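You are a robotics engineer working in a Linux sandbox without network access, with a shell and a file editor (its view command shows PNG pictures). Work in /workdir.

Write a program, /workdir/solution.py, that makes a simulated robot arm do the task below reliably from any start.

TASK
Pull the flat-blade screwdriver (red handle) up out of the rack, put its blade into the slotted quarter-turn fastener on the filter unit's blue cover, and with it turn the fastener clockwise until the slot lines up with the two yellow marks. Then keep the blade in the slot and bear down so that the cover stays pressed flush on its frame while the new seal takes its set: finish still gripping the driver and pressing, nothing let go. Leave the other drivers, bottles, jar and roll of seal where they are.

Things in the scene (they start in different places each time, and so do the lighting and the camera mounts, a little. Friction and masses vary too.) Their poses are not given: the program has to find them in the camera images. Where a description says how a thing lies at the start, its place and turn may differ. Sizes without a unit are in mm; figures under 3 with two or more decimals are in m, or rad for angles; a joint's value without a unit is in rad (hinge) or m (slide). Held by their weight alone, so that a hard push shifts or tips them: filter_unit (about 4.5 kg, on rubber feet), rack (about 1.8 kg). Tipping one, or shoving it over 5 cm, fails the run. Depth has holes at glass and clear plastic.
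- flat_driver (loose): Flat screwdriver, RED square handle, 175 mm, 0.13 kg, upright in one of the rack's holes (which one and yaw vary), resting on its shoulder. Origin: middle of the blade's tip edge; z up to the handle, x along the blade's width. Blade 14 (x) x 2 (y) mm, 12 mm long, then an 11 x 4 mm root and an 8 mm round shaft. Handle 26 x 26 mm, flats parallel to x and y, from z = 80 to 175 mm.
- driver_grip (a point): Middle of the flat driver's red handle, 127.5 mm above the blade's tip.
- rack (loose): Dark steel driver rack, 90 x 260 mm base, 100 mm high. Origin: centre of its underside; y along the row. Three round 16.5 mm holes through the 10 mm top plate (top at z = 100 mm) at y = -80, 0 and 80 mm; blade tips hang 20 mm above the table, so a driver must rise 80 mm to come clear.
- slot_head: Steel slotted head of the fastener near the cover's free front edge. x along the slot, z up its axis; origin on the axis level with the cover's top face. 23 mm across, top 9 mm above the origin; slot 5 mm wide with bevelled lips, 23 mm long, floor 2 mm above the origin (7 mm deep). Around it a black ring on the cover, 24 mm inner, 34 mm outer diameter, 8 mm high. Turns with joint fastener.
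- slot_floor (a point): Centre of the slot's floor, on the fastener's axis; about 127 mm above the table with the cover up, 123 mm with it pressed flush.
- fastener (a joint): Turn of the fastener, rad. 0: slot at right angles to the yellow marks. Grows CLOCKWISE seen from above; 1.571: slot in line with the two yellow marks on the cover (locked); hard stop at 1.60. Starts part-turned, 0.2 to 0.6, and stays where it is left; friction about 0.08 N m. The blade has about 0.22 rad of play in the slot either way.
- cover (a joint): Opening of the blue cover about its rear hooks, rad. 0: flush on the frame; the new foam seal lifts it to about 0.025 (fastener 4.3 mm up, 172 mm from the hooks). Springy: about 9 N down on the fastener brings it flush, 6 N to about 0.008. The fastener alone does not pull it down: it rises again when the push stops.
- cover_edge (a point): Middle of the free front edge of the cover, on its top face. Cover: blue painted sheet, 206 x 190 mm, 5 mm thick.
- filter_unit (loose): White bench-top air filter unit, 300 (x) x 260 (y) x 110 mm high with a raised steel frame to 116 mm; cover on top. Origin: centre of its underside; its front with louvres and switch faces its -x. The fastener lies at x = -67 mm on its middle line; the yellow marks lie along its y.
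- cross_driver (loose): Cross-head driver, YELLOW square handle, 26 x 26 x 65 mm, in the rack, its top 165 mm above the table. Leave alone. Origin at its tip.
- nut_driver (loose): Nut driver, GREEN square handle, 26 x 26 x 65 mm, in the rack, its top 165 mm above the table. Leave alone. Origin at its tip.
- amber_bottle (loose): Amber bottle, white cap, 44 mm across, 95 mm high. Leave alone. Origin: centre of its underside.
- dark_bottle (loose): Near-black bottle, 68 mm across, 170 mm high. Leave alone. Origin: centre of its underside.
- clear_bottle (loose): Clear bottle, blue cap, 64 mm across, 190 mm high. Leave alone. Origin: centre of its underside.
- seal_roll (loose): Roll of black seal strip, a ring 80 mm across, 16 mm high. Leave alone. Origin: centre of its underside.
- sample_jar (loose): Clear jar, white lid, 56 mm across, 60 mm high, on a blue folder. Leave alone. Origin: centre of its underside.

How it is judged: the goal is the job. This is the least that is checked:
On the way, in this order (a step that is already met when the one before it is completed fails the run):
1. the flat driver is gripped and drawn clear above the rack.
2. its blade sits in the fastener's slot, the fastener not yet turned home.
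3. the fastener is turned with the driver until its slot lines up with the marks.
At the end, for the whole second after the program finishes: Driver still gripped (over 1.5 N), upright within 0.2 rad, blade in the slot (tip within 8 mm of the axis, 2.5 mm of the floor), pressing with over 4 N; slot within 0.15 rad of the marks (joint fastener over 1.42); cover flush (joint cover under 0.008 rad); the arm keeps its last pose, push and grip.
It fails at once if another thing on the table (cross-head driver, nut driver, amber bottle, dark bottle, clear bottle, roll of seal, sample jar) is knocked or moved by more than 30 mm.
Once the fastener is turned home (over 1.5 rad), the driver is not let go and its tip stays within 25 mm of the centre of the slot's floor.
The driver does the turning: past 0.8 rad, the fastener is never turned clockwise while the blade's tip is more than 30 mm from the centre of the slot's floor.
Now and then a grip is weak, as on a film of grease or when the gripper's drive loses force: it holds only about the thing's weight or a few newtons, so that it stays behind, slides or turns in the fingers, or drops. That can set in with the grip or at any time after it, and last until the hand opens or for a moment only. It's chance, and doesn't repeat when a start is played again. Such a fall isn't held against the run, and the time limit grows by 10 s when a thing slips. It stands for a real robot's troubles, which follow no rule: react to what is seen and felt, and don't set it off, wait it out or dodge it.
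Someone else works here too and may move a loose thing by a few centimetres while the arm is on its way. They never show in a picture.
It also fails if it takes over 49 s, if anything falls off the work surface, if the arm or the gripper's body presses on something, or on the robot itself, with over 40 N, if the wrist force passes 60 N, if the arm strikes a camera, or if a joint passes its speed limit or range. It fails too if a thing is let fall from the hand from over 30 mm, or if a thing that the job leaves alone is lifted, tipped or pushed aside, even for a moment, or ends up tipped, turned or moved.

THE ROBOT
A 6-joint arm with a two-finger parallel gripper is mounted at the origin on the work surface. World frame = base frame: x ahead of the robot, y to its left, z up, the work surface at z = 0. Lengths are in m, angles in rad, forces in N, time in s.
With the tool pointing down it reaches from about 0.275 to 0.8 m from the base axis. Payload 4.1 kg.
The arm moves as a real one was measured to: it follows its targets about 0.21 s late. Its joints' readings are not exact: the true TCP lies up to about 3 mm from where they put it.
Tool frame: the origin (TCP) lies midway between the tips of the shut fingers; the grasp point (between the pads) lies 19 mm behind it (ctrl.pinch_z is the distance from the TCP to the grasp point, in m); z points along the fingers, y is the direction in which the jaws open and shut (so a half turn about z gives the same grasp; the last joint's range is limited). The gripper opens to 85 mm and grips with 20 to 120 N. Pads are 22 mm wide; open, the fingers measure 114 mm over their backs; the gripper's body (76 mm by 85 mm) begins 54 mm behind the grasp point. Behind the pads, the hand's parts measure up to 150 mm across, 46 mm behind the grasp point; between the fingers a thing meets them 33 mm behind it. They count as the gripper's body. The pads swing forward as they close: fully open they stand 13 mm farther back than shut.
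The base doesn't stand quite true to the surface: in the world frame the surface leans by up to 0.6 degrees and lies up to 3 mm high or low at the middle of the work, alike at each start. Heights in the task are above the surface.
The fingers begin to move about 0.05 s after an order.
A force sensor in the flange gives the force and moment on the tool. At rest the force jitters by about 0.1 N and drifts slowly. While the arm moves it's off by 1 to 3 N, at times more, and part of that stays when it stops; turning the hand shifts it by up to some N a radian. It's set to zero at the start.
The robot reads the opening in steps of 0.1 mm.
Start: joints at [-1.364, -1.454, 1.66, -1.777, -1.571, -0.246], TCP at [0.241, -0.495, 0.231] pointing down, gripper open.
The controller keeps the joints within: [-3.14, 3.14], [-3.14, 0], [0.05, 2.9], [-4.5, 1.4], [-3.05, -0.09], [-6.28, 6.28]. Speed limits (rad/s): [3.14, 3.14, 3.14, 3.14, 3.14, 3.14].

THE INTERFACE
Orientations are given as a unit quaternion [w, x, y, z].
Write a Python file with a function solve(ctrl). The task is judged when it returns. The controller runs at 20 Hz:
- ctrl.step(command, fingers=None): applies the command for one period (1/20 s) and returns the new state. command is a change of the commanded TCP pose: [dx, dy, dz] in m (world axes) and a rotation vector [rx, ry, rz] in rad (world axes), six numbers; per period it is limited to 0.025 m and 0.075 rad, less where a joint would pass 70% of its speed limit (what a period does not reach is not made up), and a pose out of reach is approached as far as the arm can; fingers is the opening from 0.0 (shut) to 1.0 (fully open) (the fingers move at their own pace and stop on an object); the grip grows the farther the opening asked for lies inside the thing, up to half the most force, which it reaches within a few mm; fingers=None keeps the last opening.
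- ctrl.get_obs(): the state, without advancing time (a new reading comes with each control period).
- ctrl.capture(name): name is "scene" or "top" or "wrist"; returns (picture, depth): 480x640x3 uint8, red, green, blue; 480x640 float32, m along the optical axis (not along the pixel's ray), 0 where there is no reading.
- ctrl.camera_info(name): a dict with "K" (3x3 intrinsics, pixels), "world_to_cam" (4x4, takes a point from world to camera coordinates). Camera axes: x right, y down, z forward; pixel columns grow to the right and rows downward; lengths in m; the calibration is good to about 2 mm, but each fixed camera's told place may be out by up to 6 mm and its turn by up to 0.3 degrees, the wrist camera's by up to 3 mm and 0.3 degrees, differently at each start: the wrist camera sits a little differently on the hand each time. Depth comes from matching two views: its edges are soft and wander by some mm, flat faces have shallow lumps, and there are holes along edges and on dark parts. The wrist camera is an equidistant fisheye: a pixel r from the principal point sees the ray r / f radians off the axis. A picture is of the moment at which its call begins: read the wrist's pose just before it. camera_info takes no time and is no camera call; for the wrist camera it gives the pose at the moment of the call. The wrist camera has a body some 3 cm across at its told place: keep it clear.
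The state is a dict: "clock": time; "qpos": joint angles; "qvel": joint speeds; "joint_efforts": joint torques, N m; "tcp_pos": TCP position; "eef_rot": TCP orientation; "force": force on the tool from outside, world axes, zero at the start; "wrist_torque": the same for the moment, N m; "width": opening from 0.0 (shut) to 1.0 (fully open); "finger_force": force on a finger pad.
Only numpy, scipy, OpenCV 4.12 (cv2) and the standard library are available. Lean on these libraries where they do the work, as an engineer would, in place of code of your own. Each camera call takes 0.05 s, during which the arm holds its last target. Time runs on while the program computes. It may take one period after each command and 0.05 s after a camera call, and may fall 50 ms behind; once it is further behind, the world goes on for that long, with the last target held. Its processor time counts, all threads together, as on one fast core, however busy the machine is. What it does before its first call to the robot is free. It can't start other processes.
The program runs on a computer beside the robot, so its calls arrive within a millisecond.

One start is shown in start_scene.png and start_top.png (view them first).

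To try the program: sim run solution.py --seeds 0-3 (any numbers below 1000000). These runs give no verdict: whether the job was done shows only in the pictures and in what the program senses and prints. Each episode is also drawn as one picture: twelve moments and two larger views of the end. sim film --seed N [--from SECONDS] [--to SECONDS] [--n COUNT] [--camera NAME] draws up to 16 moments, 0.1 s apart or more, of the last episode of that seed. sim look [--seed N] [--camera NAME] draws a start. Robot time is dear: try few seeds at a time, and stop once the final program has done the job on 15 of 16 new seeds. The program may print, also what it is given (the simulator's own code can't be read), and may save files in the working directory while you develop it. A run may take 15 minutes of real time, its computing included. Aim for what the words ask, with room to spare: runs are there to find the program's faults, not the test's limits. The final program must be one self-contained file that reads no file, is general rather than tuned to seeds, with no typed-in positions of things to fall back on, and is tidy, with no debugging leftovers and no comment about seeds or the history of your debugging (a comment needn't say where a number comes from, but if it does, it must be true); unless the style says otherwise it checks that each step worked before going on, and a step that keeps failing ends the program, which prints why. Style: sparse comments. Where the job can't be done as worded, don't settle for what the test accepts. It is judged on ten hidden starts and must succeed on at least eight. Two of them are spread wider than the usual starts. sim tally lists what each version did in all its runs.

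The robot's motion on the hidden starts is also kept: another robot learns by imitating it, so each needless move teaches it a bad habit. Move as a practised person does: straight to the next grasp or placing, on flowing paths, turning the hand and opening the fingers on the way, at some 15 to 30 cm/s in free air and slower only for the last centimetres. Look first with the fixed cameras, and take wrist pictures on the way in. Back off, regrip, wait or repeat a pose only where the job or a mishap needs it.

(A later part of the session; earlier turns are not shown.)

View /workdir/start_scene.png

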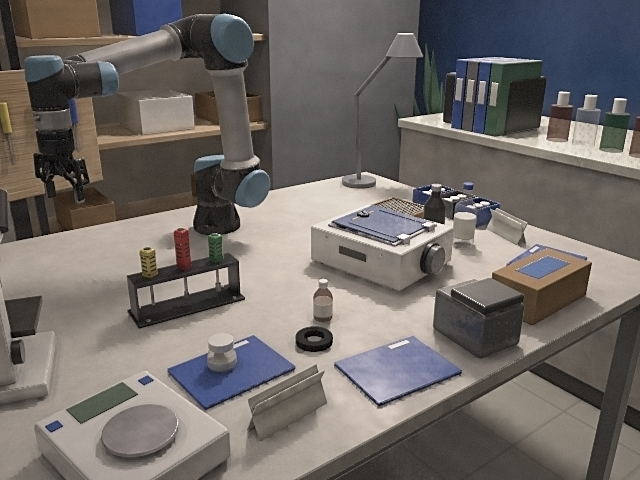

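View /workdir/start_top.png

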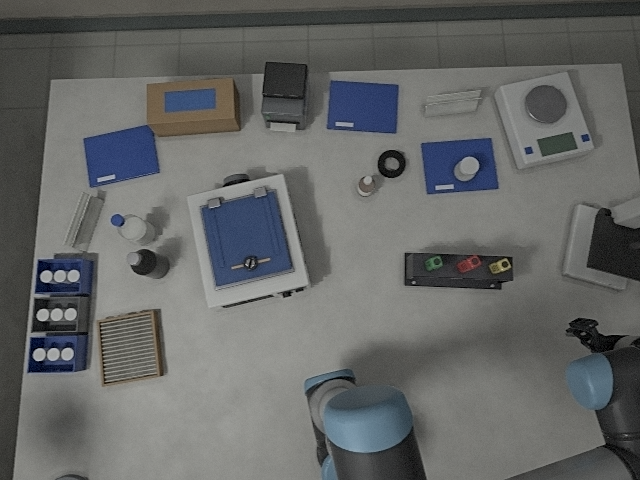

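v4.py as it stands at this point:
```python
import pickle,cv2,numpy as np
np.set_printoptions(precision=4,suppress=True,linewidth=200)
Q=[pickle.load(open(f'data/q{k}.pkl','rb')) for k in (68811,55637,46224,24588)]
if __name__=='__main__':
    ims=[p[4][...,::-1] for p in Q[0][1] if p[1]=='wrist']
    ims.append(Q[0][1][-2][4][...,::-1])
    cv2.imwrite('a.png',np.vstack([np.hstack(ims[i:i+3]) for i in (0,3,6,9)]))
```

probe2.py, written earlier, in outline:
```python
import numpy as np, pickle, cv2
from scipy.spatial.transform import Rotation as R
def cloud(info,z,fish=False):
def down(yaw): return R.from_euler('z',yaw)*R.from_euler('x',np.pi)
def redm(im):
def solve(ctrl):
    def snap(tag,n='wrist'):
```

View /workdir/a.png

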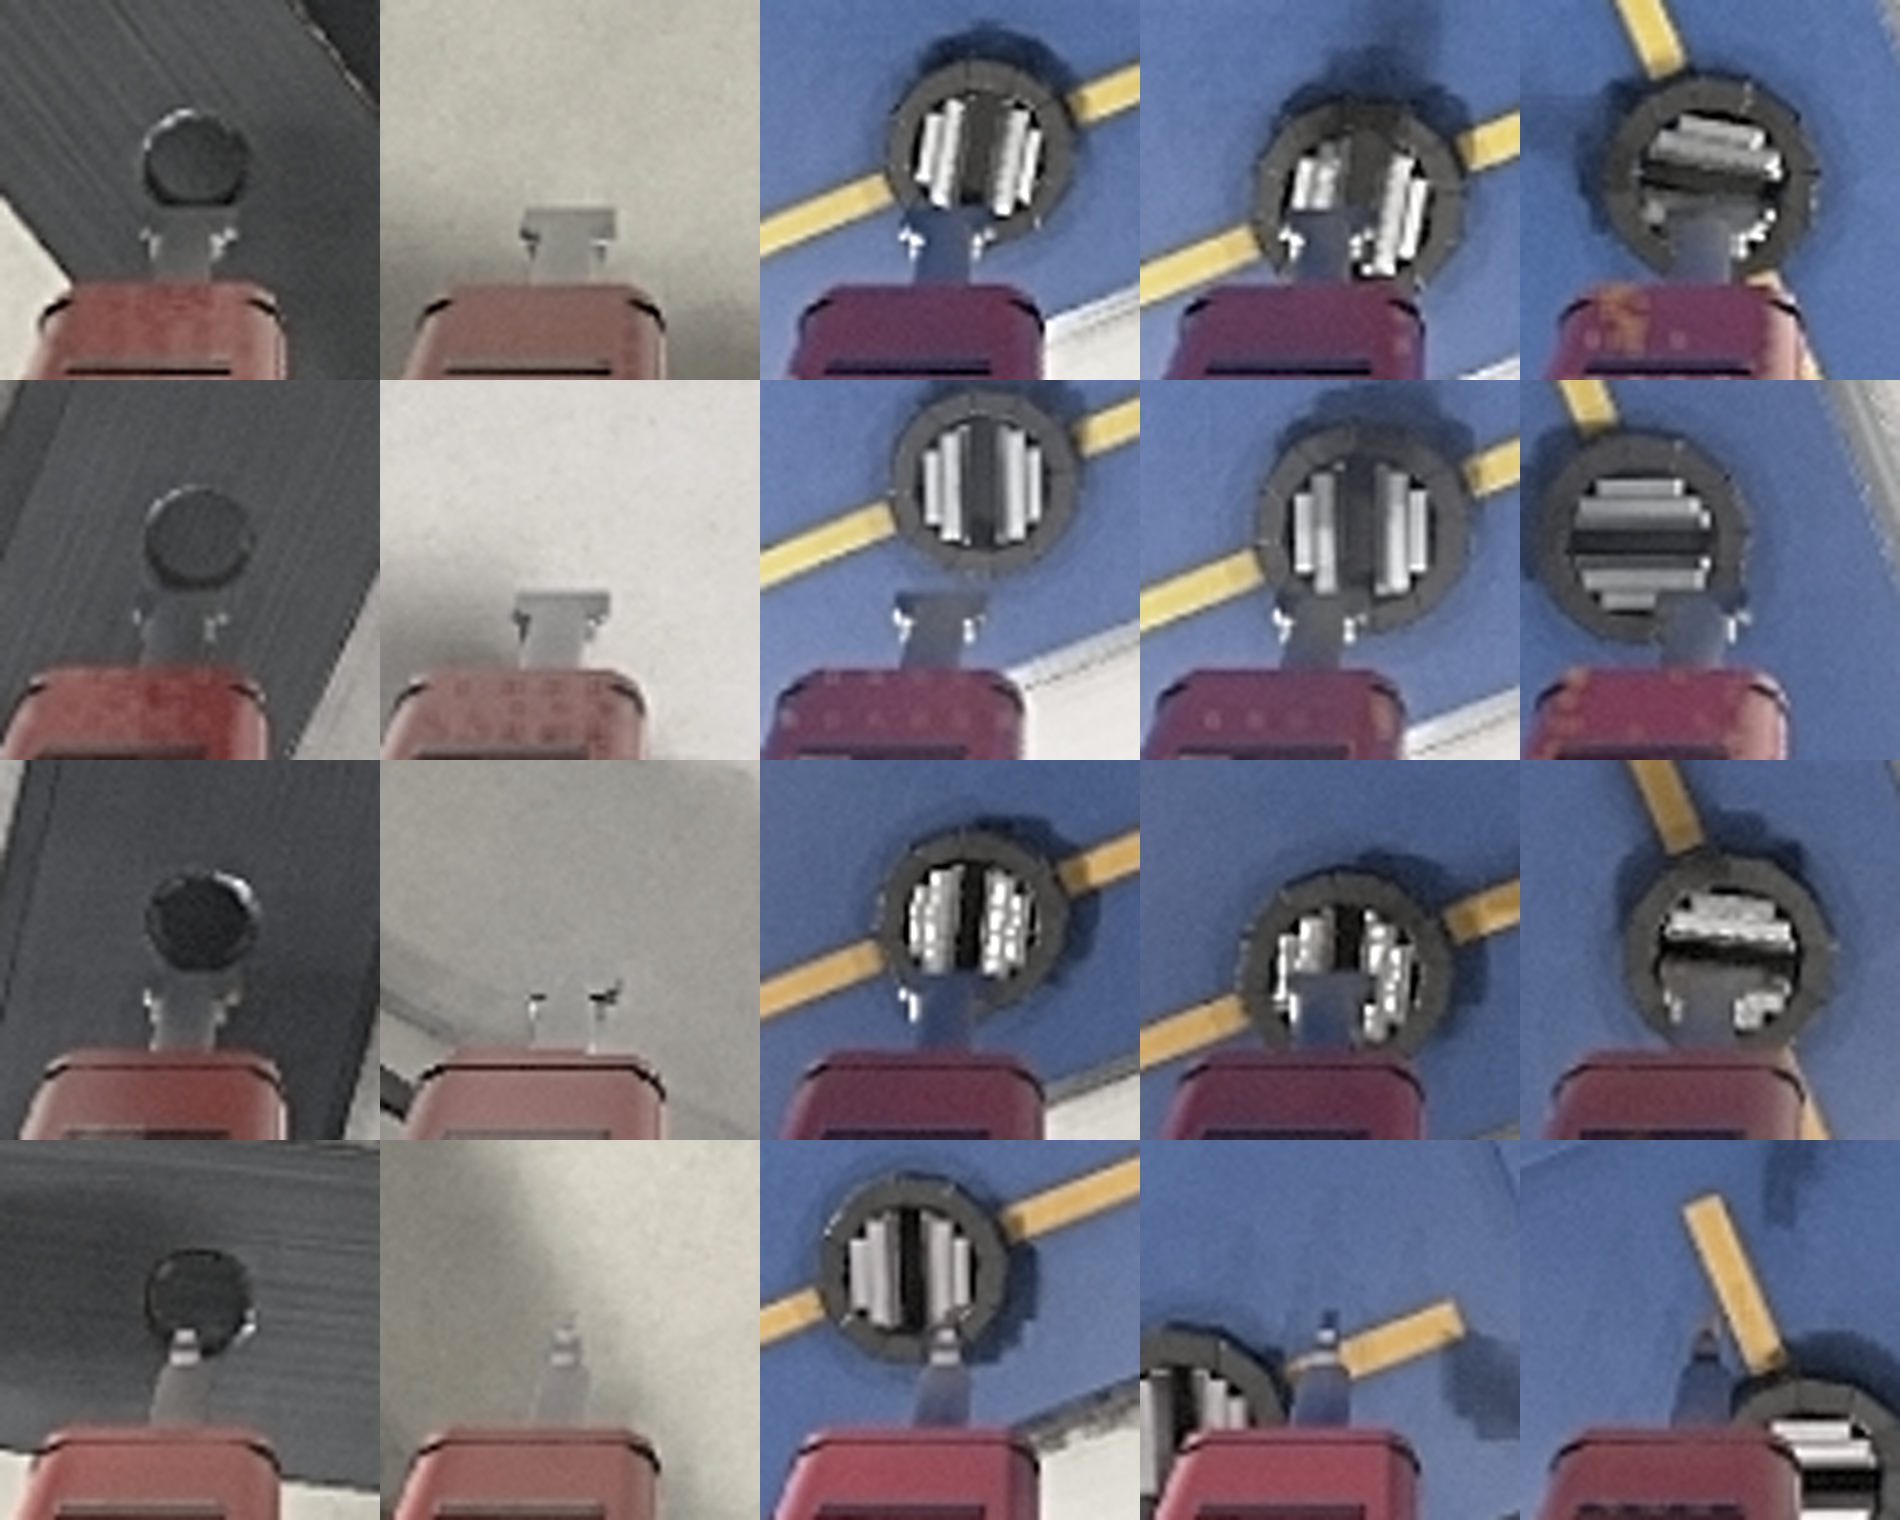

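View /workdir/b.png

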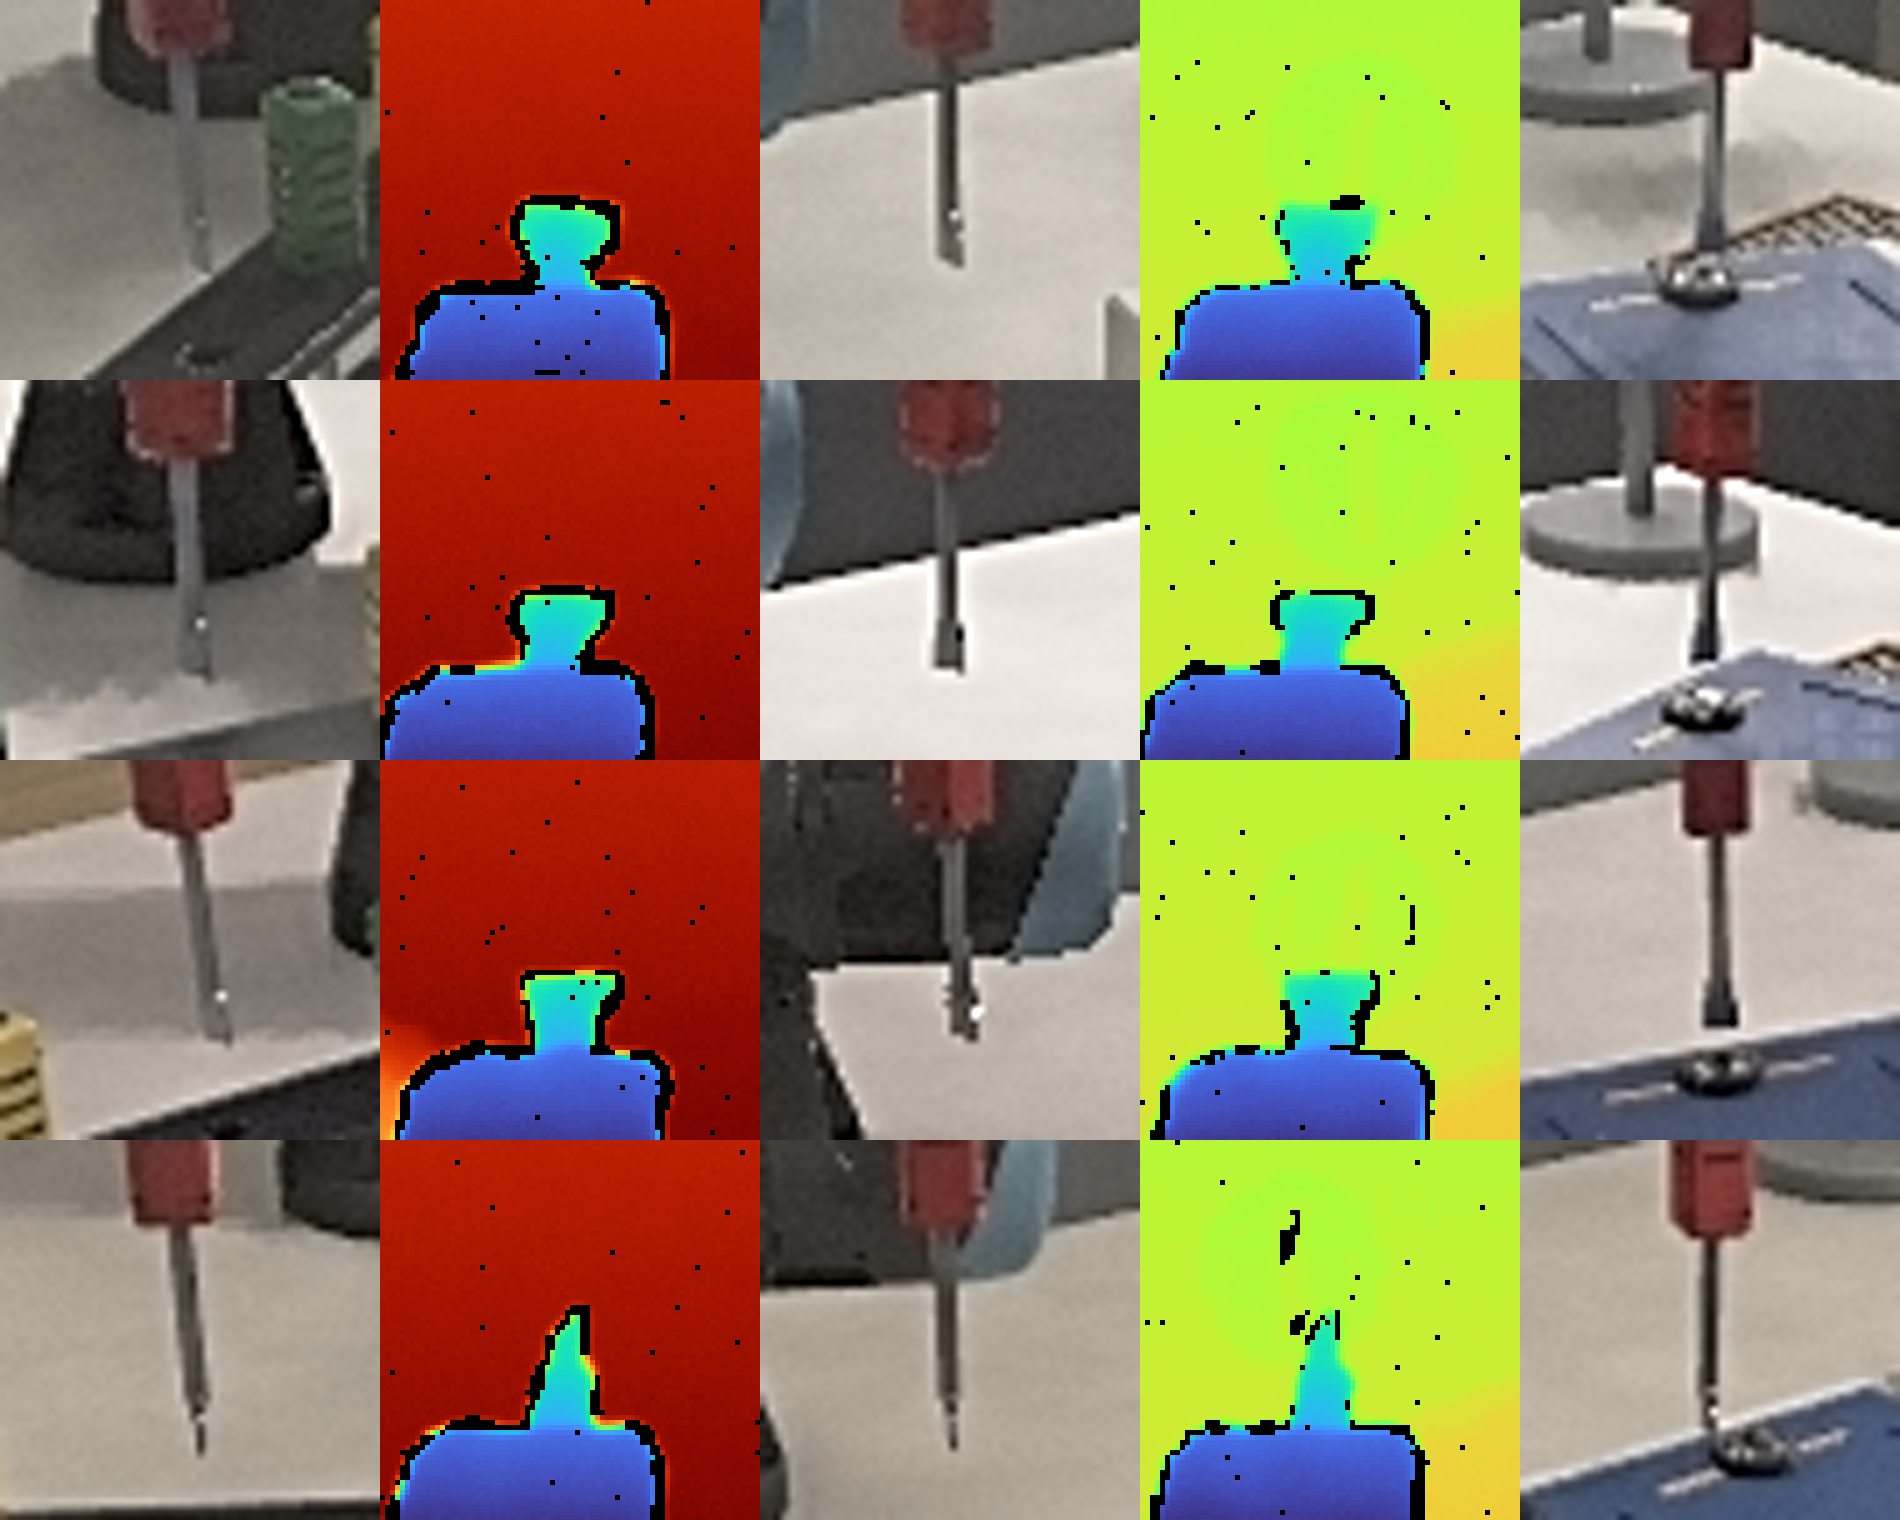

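```bash
cd /workdir; cat > v6.py <<'E'
from v4 import *
from probe2 import cloud,R
for log,pics in Q:
    print([int(o['finger_force']) for q,y,o in log[135:200:2]], min(o['finger_force'] for q,y,o in log[200:]))
r1=[];r2=[];r3=[];r4=[]
for log,pics in Q:
    for tag,n,o,i,im,z in pics:
        if n!='wrist': continue
        P=cloud(i,z,True)
        m=(z>0)&(abs(P[...,2])<.012);m[300:]=0;X=P[m][::20]
        for k in range(3):
            A=np.c_[X[:,:2]-[.45,0],np.ones(len(X))];c=np.linalg.lstsq(A,X[:,2],rcond=None)[0];e=A@c-X[:,2];X=X[abs(e)<2*e.std()]
        if tag in('half','pre','mid','f1','f3'):print(tag,'table',c,e.std())
        if tag in('mid','f1'):
            r1.append(cv2.resize(im[215:395,235:355,::-1],None,fx=4,fy=4,interpolation=cv2.INTER_CUBIC))
        if tag=='f1':
            g=(np.arange(480)-240)*.00025;X,Y=np.meshgrid(g,-g)
            W=np.stack([X+o['tcp_pos'][0],Y+o['tcp_pos'][1],X*0+.134],-1);T=i['world_to_cam'];C=W@T[:3,:3].T+T[:3,3]
            rr=np.hypot(C[...,0],C[...,1]);s=np.arctan2(rr,C[...,2])/rr*i['K'][0,0]
            r2.append(cv2.remap(im,(C[...,0]*s+i['K'][0,2]).astype('f4'),(C[...,1]*s+i['K'][1,2]).astype('f4'),cv2.INTER_CUBIC)[...,::-1])
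cv2.imwrite('a.png',np.vstack([np.hstack([r1[0],r1[3],r1[4],r1[7]]),np.hstack(r2)]))
E
python3 v6.py
```

View /workdir/a.png

```text
[0, 0, 0, 58, 59, 59, 8, 4, 4, 4, 4, 4, 4, 64, 64, 64, 64, 64, 64, 64, 64, 64, 64, 64, 64, 64, 64, 64, 64, 64, 64, 64, 64] 64.0369963645935
[0, 0, 0, 59, 58, 58, 58, 58, 58, 58, 58, 58, 58, 58, 58, 58, 58, 58, 58, 58, 58, 58, 58, 58, 58, 58, 58, 58, 58, 58, 59, 59, 59] 58.964667320251465
[0, 0, 0, 58, 59, 59, 59, 59, 59, 59, 59, 59, 59, 59, 59, 59, 59, 59, 59, 59, 59, 59, 59, 59, 59, 59, 59, 59, 59, 59, 58, 58, 58] 58.862117528915405
[0, 0, 0, 58, 59, 59, 59, 59, 59, 59, 59, 59, 58, 58, 58, 58, 58, 58, 58, 58, 58, 58, 58, 58, 58, 58, 58, 58, 58, 58, 58, 58, 58] 58.80346119403839
half table [0.0006 0.0019 0.0032] 0.0007754158456242023
pre table [0.0034 0.0012 0.0019] 0.0007486819461619522
mid table [0.0048 0.0039 0.004 ] 0.0008287282004334098
f1 table [0.0026 0.0105 0.0026] 0.0007951808164474813
f3 table [0.005  0.0055 0.0038] 0.0007268355179748397
half table [-0.0023  0.0012 -0.0001] 0.0008070981466260769
pre table [-0.0001  0.0023  0.0001] 0.000691274868869298
mid table [0.0012 0.0049 0.0009] 0.0008456571502837904
f1 table [-0.0004  0.0079  0.0003] 0.0008402927253551017
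f3 table [0.0021 0.0083 0.0002] 0.0007627771546181824
half table [-0.0055 -0.0019 -0.0035] 0.000818060095800857
pre table [-0.0043 -0.0012 -0.0024] 0.0006821959954833317
mid table [-0.0025  0.0012 -0.0012] 0.0008647359834113049
f1 table [-0.0004  0.0024 -0.0006] 0.0008309753348072015
f3 table [-0.0007  0.0065 -0.001 ] 0.0007726634583490023
half table [-0.0014  0.0017  0.0011] 0.0008053887589395306
pre table [-0.0015  0.0025  0.001 ] 0.0007696224281159344
mid table [-0.0001  0.0043  0.0017] 0.0008348106488698408
f1 table [0.0006 0.0069 0.0016] 0.0008356179577482441
f3 table [0.0039 0.0053 0.0016] 0.000804376389269163
```

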